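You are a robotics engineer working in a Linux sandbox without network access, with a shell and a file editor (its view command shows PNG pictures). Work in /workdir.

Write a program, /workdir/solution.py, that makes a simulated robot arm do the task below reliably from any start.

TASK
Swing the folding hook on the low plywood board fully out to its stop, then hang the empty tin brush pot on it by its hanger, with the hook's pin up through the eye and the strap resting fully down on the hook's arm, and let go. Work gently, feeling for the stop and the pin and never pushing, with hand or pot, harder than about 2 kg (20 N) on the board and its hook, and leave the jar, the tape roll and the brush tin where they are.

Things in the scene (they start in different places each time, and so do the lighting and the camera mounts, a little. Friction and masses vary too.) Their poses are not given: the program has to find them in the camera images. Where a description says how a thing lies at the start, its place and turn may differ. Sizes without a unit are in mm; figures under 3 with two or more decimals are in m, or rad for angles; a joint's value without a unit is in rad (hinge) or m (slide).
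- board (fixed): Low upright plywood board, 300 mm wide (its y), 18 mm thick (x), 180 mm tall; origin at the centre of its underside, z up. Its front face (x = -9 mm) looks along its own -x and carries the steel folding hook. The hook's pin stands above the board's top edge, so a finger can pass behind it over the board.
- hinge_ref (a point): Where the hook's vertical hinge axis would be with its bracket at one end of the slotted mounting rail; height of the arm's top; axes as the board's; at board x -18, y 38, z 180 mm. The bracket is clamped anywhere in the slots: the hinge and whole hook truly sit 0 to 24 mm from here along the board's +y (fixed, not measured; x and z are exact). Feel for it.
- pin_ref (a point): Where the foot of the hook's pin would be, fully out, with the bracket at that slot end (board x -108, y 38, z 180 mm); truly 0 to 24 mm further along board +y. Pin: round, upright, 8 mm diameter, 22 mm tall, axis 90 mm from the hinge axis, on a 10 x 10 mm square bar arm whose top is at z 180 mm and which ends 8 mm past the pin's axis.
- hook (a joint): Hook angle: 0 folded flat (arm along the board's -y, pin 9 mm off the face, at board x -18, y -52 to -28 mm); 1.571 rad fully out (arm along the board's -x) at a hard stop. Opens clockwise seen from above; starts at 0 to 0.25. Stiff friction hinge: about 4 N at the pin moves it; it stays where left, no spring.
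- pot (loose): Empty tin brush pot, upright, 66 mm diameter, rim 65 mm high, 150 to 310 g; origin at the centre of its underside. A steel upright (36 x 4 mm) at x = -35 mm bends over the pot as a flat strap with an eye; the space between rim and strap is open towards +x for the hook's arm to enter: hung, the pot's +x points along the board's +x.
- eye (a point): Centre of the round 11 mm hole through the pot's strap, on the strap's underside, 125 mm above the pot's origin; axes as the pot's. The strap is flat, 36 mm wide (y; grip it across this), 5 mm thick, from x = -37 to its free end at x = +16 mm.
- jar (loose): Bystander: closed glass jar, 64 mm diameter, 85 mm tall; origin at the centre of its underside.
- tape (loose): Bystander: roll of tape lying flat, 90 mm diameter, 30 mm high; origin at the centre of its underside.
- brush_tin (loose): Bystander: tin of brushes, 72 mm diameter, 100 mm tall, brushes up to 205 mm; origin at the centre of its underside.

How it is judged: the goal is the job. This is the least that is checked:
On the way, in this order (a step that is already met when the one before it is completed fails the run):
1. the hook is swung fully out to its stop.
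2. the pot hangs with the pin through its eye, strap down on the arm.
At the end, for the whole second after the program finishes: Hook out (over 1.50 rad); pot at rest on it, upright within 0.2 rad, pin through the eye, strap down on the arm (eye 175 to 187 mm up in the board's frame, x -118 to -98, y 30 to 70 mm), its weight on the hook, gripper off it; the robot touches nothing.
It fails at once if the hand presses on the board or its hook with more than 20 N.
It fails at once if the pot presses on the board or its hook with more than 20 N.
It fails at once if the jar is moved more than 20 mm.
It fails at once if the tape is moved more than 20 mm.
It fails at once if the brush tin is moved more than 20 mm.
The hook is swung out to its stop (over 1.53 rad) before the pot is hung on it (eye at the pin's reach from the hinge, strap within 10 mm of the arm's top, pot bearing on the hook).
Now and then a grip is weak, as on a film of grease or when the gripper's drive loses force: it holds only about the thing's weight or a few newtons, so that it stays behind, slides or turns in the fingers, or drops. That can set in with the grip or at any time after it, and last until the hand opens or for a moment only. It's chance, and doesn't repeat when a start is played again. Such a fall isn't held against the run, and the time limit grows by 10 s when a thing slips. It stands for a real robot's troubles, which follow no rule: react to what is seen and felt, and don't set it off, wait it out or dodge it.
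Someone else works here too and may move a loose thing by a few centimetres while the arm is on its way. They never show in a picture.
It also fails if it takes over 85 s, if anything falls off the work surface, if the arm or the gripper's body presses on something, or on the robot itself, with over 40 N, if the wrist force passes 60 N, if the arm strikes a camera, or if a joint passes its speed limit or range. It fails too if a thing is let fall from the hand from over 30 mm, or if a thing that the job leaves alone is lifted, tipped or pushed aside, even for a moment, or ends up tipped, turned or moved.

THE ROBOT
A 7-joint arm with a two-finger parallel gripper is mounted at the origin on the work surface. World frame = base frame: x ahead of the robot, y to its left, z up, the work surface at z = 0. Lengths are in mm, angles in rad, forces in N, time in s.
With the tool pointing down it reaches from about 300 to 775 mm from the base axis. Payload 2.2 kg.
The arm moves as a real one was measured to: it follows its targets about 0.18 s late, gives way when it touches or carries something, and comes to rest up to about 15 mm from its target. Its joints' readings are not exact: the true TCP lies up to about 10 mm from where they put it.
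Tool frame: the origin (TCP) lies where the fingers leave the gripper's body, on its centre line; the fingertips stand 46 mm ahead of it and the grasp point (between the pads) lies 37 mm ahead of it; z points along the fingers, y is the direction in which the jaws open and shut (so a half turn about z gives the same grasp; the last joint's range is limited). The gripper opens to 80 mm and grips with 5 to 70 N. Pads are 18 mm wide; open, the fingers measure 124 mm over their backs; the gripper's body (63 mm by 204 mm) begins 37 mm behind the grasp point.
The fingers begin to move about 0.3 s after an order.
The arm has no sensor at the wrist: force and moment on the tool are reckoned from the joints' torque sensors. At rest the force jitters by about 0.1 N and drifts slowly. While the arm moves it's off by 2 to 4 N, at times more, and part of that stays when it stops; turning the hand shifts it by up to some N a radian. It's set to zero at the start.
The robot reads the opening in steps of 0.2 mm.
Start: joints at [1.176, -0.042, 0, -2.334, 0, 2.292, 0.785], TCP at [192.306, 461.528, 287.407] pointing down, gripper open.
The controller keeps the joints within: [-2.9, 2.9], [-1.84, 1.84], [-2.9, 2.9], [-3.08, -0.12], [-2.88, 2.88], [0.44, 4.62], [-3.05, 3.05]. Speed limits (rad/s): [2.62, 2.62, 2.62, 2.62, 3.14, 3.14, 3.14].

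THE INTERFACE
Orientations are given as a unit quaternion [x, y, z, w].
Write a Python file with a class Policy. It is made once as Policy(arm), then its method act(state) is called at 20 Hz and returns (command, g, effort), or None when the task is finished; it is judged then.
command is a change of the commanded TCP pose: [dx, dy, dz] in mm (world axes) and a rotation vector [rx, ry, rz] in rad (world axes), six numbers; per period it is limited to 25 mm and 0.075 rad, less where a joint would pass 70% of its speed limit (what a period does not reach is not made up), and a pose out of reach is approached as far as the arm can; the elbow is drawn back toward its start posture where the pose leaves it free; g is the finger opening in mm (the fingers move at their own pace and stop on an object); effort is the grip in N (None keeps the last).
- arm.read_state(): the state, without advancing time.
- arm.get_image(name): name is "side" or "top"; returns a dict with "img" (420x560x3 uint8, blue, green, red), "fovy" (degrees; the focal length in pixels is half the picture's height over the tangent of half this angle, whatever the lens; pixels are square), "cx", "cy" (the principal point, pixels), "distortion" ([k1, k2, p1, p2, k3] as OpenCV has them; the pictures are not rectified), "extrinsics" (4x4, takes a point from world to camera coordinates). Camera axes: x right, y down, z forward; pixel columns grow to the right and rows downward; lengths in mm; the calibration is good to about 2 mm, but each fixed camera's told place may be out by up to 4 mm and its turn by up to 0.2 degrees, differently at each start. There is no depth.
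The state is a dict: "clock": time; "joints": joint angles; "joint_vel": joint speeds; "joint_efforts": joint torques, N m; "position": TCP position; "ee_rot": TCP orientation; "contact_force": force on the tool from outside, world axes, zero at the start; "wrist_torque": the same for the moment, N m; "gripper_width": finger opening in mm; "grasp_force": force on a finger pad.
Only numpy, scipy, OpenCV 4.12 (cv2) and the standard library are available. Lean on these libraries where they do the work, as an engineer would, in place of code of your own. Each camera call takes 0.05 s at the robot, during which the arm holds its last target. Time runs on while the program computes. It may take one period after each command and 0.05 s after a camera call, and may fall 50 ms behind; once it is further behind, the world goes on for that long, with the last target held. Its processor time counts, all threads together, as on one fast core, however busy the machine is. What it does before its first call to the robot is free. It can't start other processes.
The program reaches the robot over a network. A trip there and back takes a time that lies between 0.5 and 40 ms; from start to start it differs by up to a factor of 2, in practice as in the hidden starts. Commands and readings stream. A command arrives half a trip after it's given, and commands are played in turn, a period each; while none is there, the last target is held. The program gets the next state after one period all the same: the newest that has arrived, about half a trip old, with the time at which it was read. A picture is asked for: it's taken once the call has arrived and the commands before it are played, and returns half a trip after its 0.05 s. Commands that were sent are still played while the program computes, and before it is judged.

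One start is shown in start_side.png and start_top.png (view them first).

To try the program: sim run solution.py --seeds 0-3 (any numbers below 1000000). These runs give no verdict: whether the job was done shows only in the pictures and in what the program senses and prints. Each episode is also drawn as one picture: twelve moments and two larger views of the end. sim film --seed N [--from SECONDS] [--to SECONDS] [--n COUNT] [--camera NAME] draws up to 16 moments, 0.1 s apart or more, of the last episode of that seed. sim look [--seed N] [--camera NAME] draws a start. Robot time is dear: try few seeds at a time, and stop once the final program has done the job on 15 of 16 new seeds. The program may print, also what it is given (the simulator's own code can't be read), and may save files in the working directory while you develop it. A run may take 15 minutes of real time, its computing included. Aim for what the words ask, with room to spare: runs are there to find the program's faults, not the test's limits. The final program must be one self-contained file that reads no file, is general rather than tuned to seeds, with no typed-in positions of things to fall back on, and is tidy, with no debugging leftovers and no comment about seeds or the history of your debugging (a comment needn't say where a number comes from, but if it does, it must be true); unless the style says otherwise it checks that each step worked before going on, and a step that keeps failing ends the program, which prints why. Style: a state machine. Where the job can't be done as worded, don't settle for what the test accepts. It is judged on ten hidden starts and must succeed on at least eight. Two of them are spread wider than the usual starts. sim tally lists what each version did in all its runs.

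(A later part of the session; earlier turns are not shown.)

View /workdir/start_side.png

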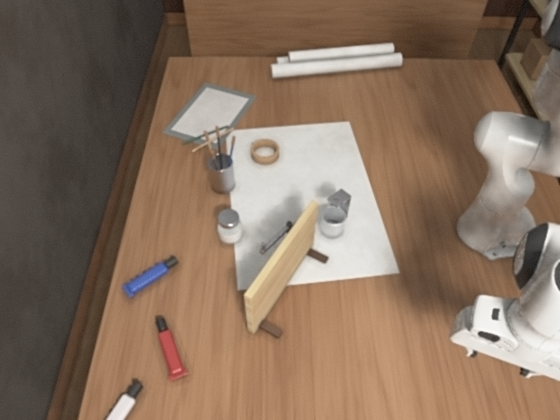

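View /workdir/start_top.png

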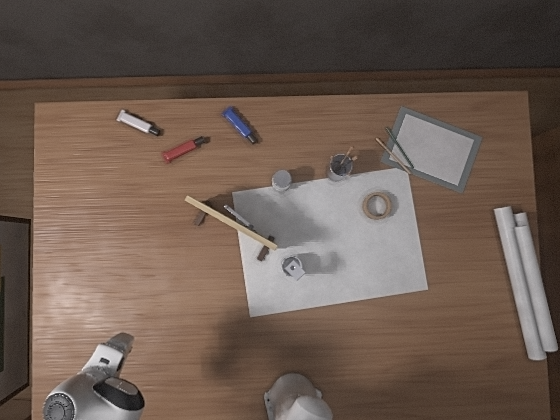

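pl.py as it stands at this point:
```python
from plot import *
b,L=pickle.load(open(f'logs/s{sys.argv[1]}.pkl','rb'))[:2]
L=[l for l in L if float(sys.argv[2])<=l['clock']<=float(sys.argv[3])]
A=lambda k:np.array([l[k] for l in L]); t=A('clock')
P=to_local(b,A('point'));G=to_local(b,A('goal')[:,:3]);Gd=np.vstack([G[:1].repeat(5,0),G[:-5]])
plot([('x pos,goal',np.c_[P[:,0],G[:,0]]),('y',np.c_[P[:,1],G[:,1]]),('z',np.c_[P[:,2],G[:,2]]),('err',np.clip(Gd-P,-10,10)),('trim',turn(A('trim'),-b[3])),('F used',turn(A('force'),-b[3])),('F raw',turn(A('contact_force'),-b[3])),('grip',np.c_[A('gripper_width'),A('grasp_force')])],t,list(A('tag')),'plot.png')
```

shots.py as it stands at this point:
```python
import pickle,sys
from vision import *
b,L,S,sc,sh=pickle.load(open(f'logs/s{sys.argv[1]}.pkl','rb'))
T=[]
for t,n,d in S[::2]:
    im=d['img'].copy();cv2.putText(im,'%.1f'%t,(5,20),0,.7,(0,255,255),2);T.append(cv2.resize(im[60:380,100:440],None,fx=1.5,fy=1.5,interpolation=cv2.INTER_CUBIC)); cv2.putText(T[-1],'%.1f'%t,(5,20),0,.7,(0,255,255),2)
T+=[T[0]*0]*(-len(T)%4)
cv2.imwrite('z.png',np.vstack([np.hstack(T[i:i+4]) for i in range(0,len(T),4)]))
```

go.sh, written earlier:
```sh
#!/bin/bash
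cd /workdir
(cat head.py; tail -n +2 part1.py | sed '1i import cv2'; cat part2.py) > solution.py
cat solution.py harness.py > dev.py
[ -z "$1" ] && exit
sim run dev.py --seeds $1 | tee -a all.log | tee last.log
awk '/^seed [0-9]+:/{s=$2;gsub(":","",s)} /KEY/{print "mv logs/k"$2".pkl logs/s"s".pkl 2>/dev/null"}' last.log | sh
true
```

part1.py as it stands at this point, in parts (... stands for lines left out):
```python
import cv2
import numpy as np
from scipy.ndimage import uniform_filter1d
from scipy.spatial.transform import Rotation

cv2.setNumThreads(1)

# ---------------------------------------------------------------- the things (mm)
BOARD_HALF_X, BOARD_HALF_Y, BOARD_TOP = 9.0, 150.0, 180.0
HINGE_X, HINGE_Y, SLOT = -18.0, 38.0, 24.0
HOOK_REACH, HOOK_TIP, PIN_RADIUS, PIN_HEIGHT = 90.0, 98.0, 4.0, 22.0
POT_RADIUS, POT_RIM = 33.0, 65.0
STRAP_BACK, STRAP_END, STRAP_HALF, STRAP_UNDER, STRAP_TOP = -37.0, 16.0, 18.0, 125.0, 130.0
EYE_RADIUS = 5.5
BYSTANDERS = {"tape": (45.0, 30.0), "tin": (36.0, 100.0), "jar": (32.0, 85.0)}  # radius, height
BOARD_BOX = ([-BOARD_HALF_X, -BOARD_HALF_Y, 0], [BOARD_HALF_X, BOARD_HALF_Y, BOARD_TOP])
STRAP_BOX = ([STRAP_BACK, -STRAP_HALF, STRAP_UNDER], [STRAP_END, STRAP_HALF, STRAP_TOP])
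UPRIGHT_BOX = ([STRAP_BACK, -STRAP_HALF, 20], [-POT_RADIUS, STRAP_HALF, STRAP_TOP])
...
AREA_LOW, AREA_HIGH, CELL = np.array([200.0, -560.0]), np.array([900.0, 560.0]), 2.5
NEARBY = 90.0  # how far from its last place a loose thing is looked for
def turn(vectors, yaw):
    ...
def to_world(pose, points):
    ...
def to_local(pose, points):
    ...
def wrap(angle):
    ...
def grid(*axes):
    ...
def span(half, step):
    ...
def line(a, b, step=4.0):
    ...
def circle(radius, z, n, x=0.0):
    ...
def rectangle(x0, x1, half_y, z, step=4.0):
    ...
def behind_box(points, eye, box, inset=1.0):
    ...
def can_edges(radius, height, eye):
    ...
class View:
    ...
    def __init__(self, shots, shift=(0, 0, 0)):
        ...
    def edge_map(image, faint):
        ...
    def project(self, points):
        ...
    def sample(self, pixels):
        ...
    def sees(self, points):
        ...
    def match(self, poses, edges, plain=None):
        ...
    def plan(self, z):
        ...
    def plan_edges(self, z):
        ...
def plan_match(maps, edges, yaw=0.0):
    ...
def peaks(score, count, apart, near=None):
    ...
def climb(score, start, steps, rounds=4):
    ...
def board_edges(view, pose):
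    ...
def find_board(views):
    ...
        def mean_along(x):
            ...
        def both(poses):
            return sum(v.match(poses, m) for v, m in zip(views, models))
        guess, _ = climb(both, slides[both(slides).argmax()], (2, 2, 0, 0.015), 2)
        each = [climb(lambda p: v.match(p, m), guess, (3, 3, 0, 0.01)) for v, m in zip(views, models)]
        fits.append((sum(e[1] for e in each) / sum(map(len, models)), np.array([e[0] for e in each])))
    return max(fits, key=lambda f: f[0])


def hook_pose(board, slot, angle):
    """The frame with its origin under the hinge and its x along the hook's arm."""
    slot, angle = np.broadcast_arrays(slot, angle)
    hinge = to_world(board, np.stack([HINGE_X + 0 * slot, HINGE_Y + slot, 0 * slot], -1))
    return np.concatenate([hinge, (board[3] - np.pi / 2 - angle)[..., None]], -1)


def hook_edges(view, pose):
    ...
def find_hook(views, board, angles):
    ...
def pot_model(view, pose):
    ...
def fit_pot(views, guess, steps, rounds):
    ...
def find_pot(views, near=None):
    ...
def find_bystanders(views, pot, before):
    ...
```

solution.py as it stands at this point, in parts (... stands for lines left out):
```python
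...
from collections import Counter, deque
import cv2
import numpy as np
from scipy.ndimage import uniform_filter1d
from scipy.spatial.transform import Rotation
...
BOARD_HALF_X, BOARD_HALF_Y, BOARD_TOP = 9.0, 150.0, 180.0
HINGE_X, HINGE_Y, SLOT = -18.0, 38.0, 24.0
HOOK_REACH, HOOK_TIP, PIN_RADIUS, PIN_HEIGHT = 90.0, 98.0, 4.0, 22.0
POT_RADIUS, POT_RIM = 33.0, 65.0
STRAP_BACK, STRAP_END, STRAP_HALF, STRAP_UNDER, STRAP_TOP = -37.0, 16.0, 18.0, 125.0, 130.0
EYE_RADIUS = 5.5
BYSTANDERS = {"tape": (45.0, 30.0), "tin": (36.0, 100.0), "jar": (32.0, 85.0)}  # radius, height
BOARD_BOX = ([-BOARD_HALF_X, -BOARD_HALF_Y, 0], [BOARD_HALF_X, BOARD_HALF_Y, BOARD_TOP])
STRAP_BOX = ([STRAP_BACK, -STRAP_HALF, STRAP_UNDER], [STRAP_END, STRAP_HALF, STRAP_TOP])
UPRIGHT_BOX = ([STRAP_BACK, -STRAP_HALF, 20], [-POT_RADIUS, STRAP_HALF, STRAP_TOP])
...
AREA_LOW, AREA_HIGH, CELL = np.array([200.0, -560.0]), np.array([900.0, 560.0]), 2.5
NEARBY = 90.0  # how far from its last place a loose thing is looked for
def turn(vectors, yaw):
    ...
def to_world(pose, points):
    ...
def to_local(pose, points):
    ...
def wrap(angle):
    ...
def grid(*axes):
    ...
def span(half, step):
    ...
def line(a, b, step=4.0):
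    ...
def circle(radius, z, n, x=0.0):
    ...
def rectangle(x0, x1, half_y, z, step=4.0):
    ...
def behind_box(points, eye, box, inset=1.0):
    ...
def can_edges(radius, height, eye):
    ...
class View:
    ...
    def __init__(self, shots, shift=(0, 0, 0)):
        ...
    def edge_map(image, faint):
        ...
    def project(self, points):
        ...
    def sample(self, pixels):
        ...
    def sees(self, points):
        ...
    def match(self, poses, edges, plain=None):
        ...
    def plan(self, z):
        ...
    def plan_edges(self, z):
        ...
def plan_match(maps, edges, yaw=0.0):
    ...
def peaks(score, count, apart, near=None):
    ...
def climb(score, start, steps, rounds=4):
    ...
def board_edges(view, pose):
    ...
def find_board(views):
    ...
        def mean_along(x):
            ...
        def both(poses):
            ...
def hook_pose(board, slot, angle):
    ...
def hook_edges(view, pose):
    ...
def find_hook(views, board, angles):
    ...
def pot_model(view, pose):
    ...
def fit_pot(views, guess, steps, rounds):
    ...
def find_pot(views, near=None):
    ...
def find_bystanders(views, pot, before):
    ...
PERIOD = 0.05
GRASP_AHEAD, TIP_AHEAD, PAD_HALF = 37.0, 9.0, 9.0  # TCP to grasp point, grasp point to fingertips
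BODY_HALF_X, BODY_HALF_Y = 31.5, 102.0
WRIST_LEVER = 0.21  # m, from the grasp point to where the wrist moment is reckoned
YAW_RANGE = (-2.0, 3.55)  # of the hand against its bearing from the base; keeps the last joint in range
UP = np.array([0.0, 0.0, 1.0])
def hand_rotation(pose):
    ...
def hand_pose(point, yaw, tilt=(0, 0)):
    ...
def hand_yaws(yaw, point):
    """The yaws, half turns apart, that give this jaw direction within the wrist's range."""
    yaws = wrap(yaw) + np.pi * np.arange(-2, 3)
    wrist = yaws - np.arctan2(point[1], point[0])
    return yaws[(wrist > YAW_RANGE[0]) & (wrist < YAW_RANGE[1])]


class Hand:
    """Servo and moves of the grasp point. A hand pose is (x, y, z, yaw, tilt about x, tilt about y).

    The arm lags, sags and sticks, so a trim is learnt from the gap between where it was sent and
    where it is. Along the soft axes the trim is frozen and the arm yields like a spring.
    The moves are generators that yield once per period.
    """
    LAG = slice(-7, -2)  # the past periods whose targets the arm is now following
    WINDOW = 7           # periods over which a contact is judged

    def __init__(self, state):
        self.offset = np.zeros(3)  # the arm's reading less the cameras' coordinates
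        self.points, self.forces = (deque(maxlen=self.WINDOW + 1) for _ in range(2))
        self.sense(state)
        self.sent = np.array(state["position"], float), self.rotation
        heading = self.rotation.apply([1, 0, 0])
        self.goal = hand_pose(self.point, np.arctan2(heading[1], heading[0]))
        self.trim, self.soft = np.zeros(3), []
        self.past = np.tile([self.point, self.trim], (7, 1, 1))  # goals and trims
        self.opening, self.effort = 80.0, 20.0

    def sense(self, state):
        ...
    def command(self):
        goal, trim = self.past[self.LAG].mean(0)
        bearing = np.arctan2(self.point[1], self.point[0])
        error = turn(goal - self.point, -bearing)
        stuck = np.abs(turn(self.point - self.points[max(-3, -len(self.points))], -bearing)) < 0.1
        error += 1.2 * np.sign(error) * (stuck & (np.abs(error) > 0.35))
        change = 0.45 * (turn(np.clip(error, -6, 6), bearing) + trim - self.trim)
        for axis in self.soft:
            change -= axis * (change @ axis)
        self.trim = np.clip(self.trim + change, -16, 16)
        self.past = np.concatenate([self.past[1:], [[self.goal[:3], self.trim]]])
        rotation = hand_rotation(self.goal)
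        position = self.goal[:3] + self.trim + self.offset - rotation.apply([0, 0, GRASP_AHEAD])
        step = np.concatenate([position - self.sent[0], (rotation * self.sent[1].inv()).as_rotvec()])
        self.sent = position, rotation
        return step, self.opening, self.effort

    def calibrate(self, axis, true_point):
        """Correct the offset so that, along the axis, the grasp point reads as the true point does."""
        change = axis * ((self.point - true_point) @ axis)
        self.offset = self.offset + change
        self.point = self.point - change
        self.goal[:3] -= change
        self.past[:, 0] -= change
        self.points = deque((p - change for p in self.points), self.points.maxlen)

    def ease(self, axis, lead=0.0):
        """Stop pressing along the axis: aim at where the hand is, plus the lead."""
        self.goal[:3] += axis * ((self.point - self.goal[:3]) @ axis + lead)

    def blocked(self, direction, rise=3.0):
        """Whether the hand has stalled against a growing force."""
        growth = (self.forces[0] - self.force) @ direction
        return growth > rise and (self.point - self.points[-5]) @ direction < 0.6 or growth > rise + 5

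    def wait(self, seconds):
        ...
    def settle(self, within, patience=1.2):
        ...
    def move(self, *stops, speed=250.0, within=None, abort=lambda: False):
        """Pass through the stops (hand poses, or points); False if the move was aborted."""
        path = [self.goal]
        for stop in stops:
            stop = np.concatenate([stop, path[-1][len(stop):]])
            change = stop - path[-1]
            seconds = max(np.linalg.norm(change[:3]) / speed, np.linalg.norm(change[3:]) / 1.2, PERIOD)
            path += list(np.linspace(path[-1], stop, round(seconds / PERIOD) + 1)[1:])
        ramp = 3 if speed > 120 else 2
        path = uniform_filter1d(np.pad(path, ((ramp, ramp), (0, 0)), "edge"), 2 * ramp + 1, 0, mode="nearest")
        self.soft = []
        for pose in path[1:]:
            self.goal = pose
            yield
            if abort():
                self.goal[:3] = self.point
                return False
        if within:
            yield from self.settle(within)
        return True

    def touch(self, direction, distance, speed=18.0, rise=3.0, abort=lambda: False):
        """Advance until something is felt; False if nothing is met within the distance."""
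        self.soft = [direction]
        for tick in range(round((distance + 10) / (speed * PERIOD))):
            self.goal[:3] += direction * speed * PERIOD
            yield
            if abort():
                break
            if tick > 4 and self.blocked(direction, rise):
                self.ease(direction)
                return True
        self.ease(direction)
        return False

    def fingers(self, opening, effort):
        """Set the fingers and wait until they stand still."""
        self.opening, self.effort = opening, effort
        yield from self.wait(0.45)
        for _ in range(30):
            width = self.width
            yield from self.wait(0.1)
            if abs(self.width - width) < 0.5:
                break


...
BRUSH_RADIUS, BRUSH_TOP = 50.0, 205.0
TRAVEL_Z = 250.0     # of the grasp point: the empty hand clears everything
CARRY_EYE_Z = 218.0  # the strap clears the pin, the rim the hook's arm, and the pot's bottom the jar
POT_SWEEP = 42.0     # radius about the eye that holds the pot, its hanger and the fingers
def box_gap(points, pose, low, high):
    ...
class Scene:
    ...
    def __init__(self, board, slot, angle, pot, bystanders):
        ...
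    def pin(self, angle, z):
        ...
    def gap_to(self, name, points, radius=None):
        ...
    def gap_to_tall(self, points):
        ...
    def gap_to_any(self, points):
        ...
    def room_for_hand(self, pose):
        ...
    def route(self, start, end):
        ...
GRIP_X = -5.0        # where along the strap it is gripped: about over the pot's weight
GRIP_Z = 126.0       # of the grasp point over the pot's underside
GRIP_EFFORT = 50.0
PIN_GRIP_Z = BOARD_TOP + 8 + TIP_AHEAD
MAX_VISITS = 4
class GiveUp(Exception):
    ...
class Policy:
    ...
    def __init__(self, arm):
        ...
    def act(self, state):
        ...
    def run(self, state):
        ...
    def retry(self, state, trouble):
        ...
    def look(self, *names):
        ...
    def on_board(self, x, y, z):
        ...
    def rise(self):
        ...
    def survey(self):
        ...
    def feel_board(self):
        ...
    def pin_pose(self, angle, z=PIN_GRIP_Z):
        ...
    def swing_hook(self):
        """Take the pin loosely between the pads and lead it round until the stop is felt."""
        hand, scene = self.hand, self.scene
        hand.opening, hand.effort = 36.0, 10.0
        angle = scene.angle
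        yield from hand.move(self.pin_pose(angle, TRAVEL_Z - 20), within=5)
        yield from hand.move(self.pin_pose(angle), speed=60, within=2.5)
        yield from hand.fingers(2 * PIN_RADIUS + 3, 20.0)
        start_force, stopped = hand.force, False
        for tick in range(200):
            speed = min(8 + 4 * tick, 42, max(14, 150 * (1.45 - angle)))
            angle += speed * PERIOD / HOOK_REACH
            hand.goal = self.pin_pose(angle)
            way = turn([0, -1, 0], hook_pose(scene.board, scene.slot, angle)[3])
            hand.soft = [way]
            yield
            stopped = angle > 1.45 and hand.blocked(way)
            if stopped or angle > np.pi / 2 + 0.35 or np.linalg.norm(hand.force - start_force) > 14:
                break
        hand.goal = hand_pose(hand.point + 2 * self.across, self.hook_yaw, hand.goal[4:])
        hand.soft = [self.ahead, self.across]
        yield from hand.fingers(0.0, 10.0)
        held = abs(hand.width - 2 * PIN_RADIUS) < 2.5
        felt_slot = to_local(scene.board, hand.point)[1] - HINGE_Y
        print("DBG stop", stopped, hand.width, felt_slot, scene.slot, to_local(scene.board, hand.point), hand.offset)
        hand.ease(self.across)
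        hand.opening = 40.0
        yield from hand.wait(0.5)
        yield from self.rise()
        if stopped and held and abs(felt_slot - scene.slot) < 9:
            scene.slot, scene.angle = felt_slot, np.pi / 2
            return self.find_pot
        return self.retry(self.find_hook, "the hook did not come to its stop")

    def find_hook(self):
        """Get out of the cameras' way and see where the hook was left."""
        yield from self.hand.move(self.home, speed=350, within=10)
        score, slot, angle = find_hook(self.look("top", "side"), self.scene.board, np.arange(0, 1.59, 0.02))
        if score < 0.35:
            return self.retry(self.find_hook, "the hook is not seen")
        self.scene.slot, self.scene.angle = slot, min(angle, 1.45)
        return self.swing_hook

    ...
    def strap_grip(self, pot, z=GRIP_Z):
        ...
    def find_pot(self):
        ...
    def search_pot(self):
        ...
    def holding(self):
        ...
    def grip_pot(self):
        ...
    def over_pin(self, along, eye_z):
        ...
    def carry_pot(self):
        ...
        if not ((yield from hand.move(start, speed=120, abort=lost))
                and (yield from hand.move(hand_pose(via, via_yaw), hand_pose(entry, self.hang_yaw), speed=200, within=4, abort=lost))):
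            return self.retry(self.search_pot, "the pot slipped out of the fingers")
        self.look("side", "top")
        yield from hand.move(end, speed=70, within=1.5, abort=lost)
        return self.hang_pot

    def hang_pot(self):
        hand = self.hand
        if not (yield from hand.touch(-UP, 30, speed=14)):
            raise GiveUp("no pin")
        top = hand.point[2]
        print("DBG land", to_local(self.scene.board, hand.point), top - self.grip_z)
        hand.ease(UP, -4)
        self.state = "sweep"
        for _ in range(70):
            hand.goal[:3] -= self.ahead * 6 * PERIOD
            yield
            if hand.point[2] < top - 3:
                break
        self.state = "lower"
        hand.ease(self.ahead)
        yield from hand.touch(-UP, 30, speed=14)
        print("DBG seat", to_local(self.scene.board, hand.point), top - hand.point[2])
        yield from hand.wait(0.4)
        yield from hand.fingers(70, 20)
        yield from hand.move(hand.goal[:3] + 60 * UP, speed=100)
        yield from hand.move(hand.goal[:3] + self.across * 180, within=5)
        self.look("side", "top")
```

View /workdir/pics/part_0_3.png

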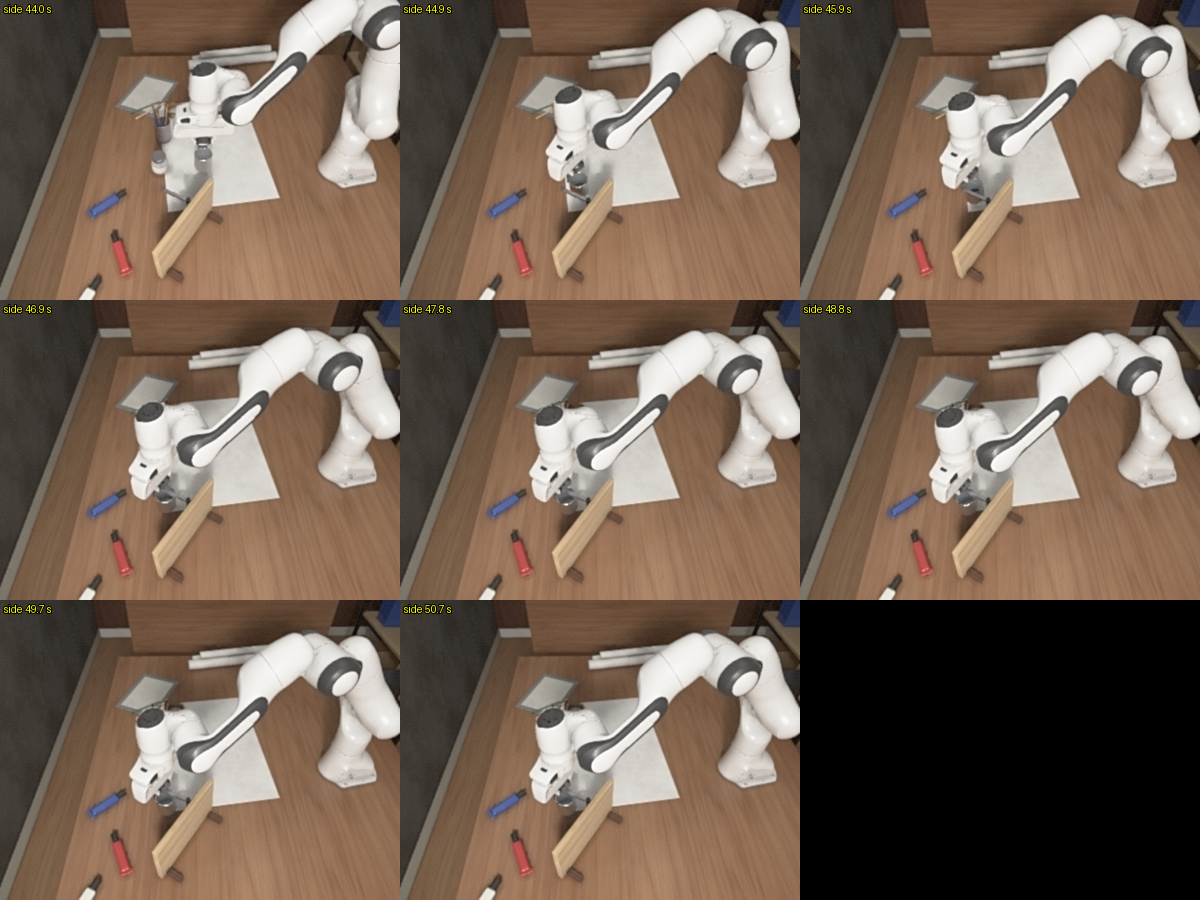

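```bash
cd /workdir; python3 - <<'E'
s=open('part2.py').read()
def rep(a,b,c=1):
    global s
    assert s.count(a)>=1,a
    s=s.replace(a,b)
def between(a,b,new):
    global s
    i=s.index(a);j=s.index(b,i) if b else len(s);s=s[:i]+new+s[j:]
rep('''    WINDOW = 7           # periods over which a contact is judged
''','''    STICTION = np.array([4.0, 1.5, 2.0])  # how far the target must lead: outwards, sideways, up
''')
rep("deque(maxlen=self.WINDOW + 1)","deque(maxlen=24)")
rep("self.trim, self.soft = np.zeros(3), []","self.trim, self.slack, self.soft = np.zeros(3), np.zeros(3), []")
between("        goal, trim = self.past[self.LAG]","        self.past = np.concat",'''        goal, trim = self.past[self.LAG].mean(0)
        bearing = np.arctan2(self.point[1], self.point[0])
        firm = np.eye(3) - sum(np.outer(axis, axis) for axis in self.soft)
        error = turn(firm @ (goal - self.point), -bearing)
        stuck = np.abs(turn(self.point - self.points[max(-3, -len(self.points))], -bearing)) < 0.1
        error += 1.2 * np.sign(error) * (stuck & (np.abs(error) > 0.35))
        error /= 1 + np.linalg.norm(self.goal[:3] - self.past[0, 0]) / 25
        self.trim = np.clip(self.trim + 0.3 * (turn(np.clip(error, -6, 6), bearing) + firm @ (trim - self.trim)), -16, 16)
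        self.slack = np.clip(self.slack + turn(firm @ (self.goal[:3] - self.past[-1, 0]), -bearing) / 2, -1, 1)
''')
rep("        position = self.goal[:3] + self.trim + self.offset","        lead = self.trim + turn(self.slack * self.STICTION, bearing)\n        position = self.goal[:3] + lead + self.offset")
between("    def blocked(","    def wait(",'''    def stalled(self, direction):
        return (self.point - self.points[-5]) @ direction < 1.0

    def comply(self, force):
        """Give way along the soft axes until the force on the hand reads as given."""
        for axis in self.soft:
            self.goal[:3] += axis * np.clip(0.2 * (self.force - force) @ axis, -0.9, 0.9)

''')
rep('''        ramp = 3 if speed > 120 else 2
        path = uniform_filter1d(np.pad(path, ((ramp, ramp), (0, 0)), "edge"), 2 * ramp + 1, 0, mode="nearest")
''','''        ramp = 2 + int(speed / 70)
        path = gaussian_filter1d(np.pad(path, ((ramp, ramp), (0, 0)), "edge"), ramp / 2, 0, mode="nearest", radius=ramp)
''')
between("    def touch(","    def fingers(",'''    def touch(self, direction, distance, speed=20.0, abort=lambda: False):
        """Advance until something is felt; False if nothing is met within the distance."""
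        threshold = 3.0 if abs(direction[2]) > 0.5 else 2.0
        self.soft = [direction]
        felt = False
        for tick in range(round((distance + 12) / (speed * PERIOD))):
            self.goal[:3] += direction * speed * PERIOD
            yield
            self.free_force = self.forces[max(-tick - 2, -18)]
            resistance = (self.free_force - self.force) @ direction
            felt = tick > 4 and (resistance > threshold and self.stalled(direction) or resistance > threshold + 4)
            if felt or abort():
                break
        return felt

''')
rep('''        self.goal[:3] -= change
        self.past[:, 0] -= change
''','''        self.goal[:3] -= change
        self.ease(axis)
        self.past[:, 0] -= change
        self.past[:, 0] += np.outer((self.point - self.past[:, 0]) @ axis, axis)
''')
between("        start_force, stopped =","        held = ",'''        free, stopped = hand.force, False
        for tick in range(200):
            speed = min(8 + 4 * tick, 45, max(16, 150 * (1.6 - angle)))
            angle += speed * PERIOD / HOOK_REACH
            way = turn([0, -1, 0], hook_pose(scene.board, scene.slot, min(angle, np.pi / 2))[3])
            hand.goal = self.pin_pose(min(angle, np.pi / 2))
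            hand.goal[:3] += way * HOOK_REACH * max(angle - np.pi / 2, 0)
            hand.soft = [way] if angle > 1.4 else []
            yield
            resistance = (free - hand.force) @ way
            stopped = resistance > 8 and hand.stalled(way)
            if stopped or angle > np.pi / 2 + 0.4 or np.linalg.norm(hand.force - free) > 13:
                break
        hand.soft = [self.across]
        hand.opening, hand.effort = 0.0, 15.0
        for _ in range(20):
            hand.comply(free - 1.5 * self.across)
            yield
''')
rep('''        hand.ease(self.across)
        hand.opening = 40.0
        yield from hand.wait(0.5)
''','''        hand.opening = 44.0
        yield from hand.wait(0.55)
        hand.ease(self.across)
''')
rep("slot, min(angle, 1.45)","slot, angle")
between("    def hang_pot(",None,'''    def hang_pot(self):
        hand = self.hand
        if not (yield from hand.touch(-UP, 30, speed=14)):
            raise GiveUp("no pin")
        top, free = hand.point[2], hand.free_force
        print("DBG land", to_local(self.scene.board, hand.point), top - self.grip_z)
        self.state = "sweep"
        for _ in range(70):
            hand.goal[:3] -= self.ahead * 6 * PERIOD
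            hand.comply(free + 3.5 * UP)
            yield
            if hand.point[2] < top - 3:
                break
        self.state = "lower"
        hand.soft = [self.ahead, self.across, UP]
        for _ in range(70):
            hand.comply(free + 5 * UP)
            yield
        print("DBG seat", to_local(self.scene.board, hand.point), top - hand.point[2])
        yield from hand.fingers(70, 20)
        yield from hand.move(hand.point + 60 * UP, speed=100)
        yield from hand.move(hand.goal[:3] + self.across * 180, within=5)
        self.look("side", "top")
''')
open('part2.py','w').write(s)
E
sed -i 's/uniform_filter1d/gaussian_filter1d/' part1.py; ./go.sh 3; python3 pl.py 3 0 99
```

View /workdir/plot.png

```text
seed 3: ran (46.33 s, 0.88 s of it while the program computed)
  peaks (forces smoothed over 0.04 s; joint_speed as a share of its limit): {'wrist_N': 10.09, 'joint_speed': 0.42}; upsets: ['pot was moved 25 mm at 24.0 s']
  printed:
    DBG stop True 7.099 7.020523499641193 4.0 [-108.27   45.02  197.41] [ 4.56 -4.67  3.89]
    DBG pot [ 420.5  -149.75    0.      0.26] [ 407.75 -128.75    0.      0.24] 0.8496355421450242
    DBG room 204.49985675569198
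    DBG grip 35.266 [ 0.12  0.31 -1.61]
    DBG land [-103.39   47.    201.93] 202.54162122634833
    DBG seat [-113.47   43.52  179.06] 22.87502915651507
    done: the pot hangs on the open hook
    KEY 29088 survey 0.0 feel_board 0.1 swing_hook 11.9 find_pot 22.7 grip_pot 24.7 carry_pot 28.6 hang_pot 34.9 sweep 37.0 lower 38.2
seed 3 drawn, picture: /workdir/pics/film_21_3.png
1 run
```

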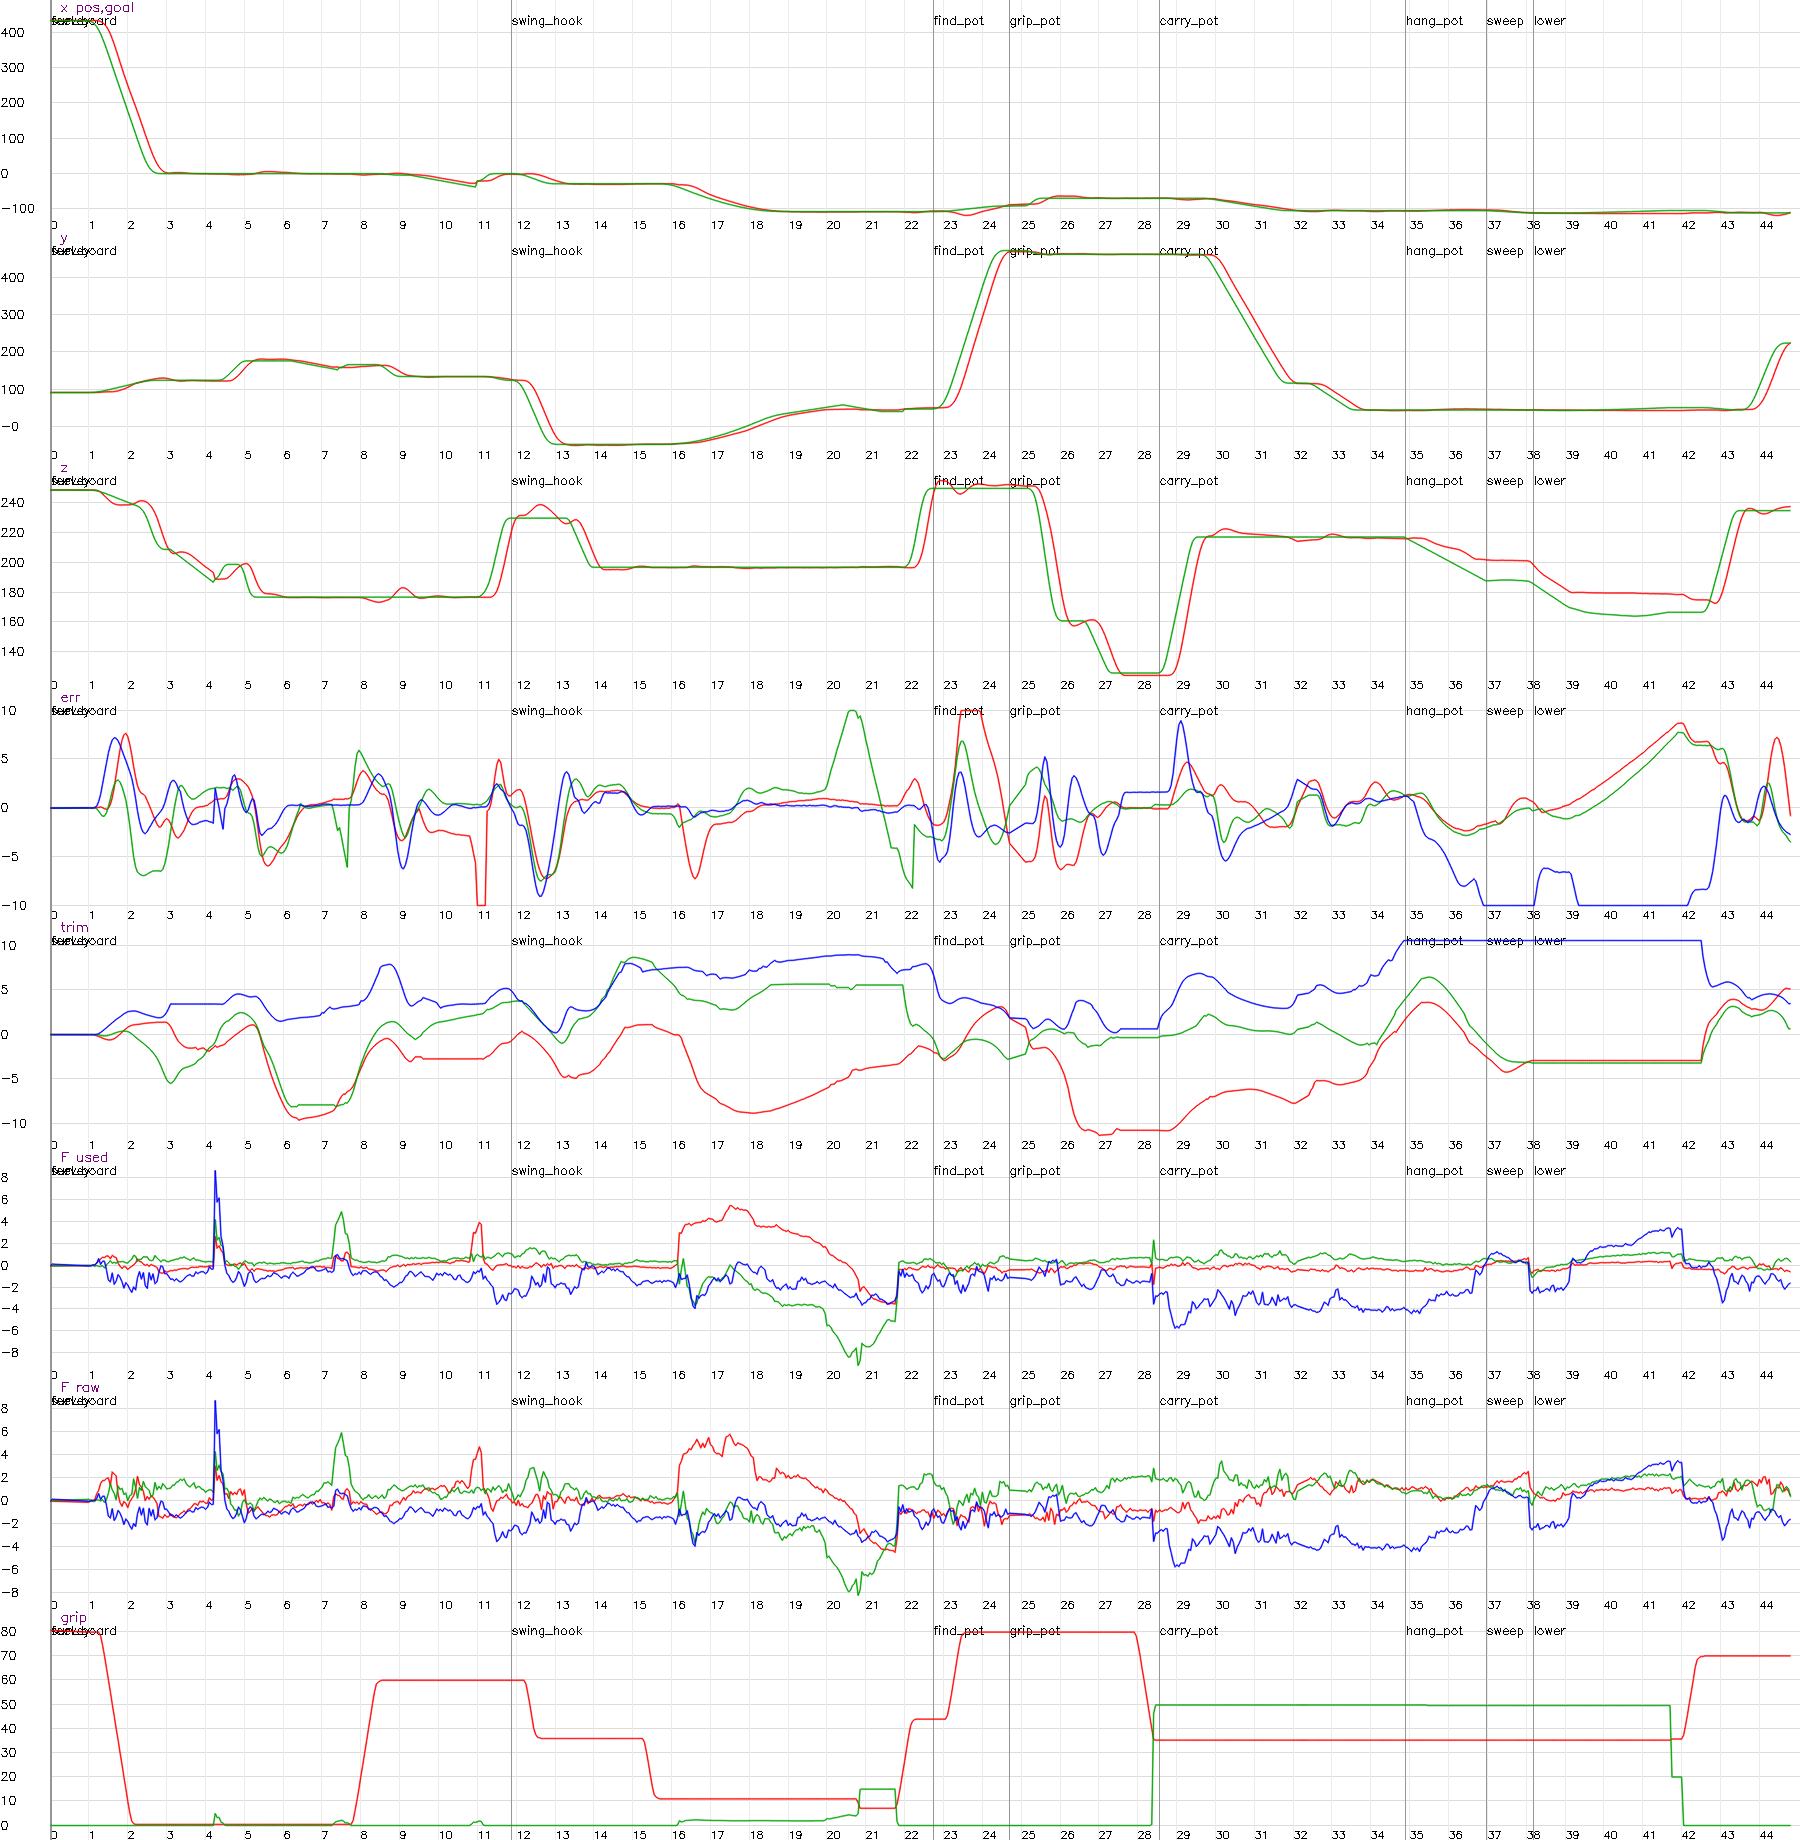

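```bash
cd /workdir; python3 pl.py 3 33.8 43; python3 shots.py 3
```

View /workdir/plot.png

View /workdir/z.png

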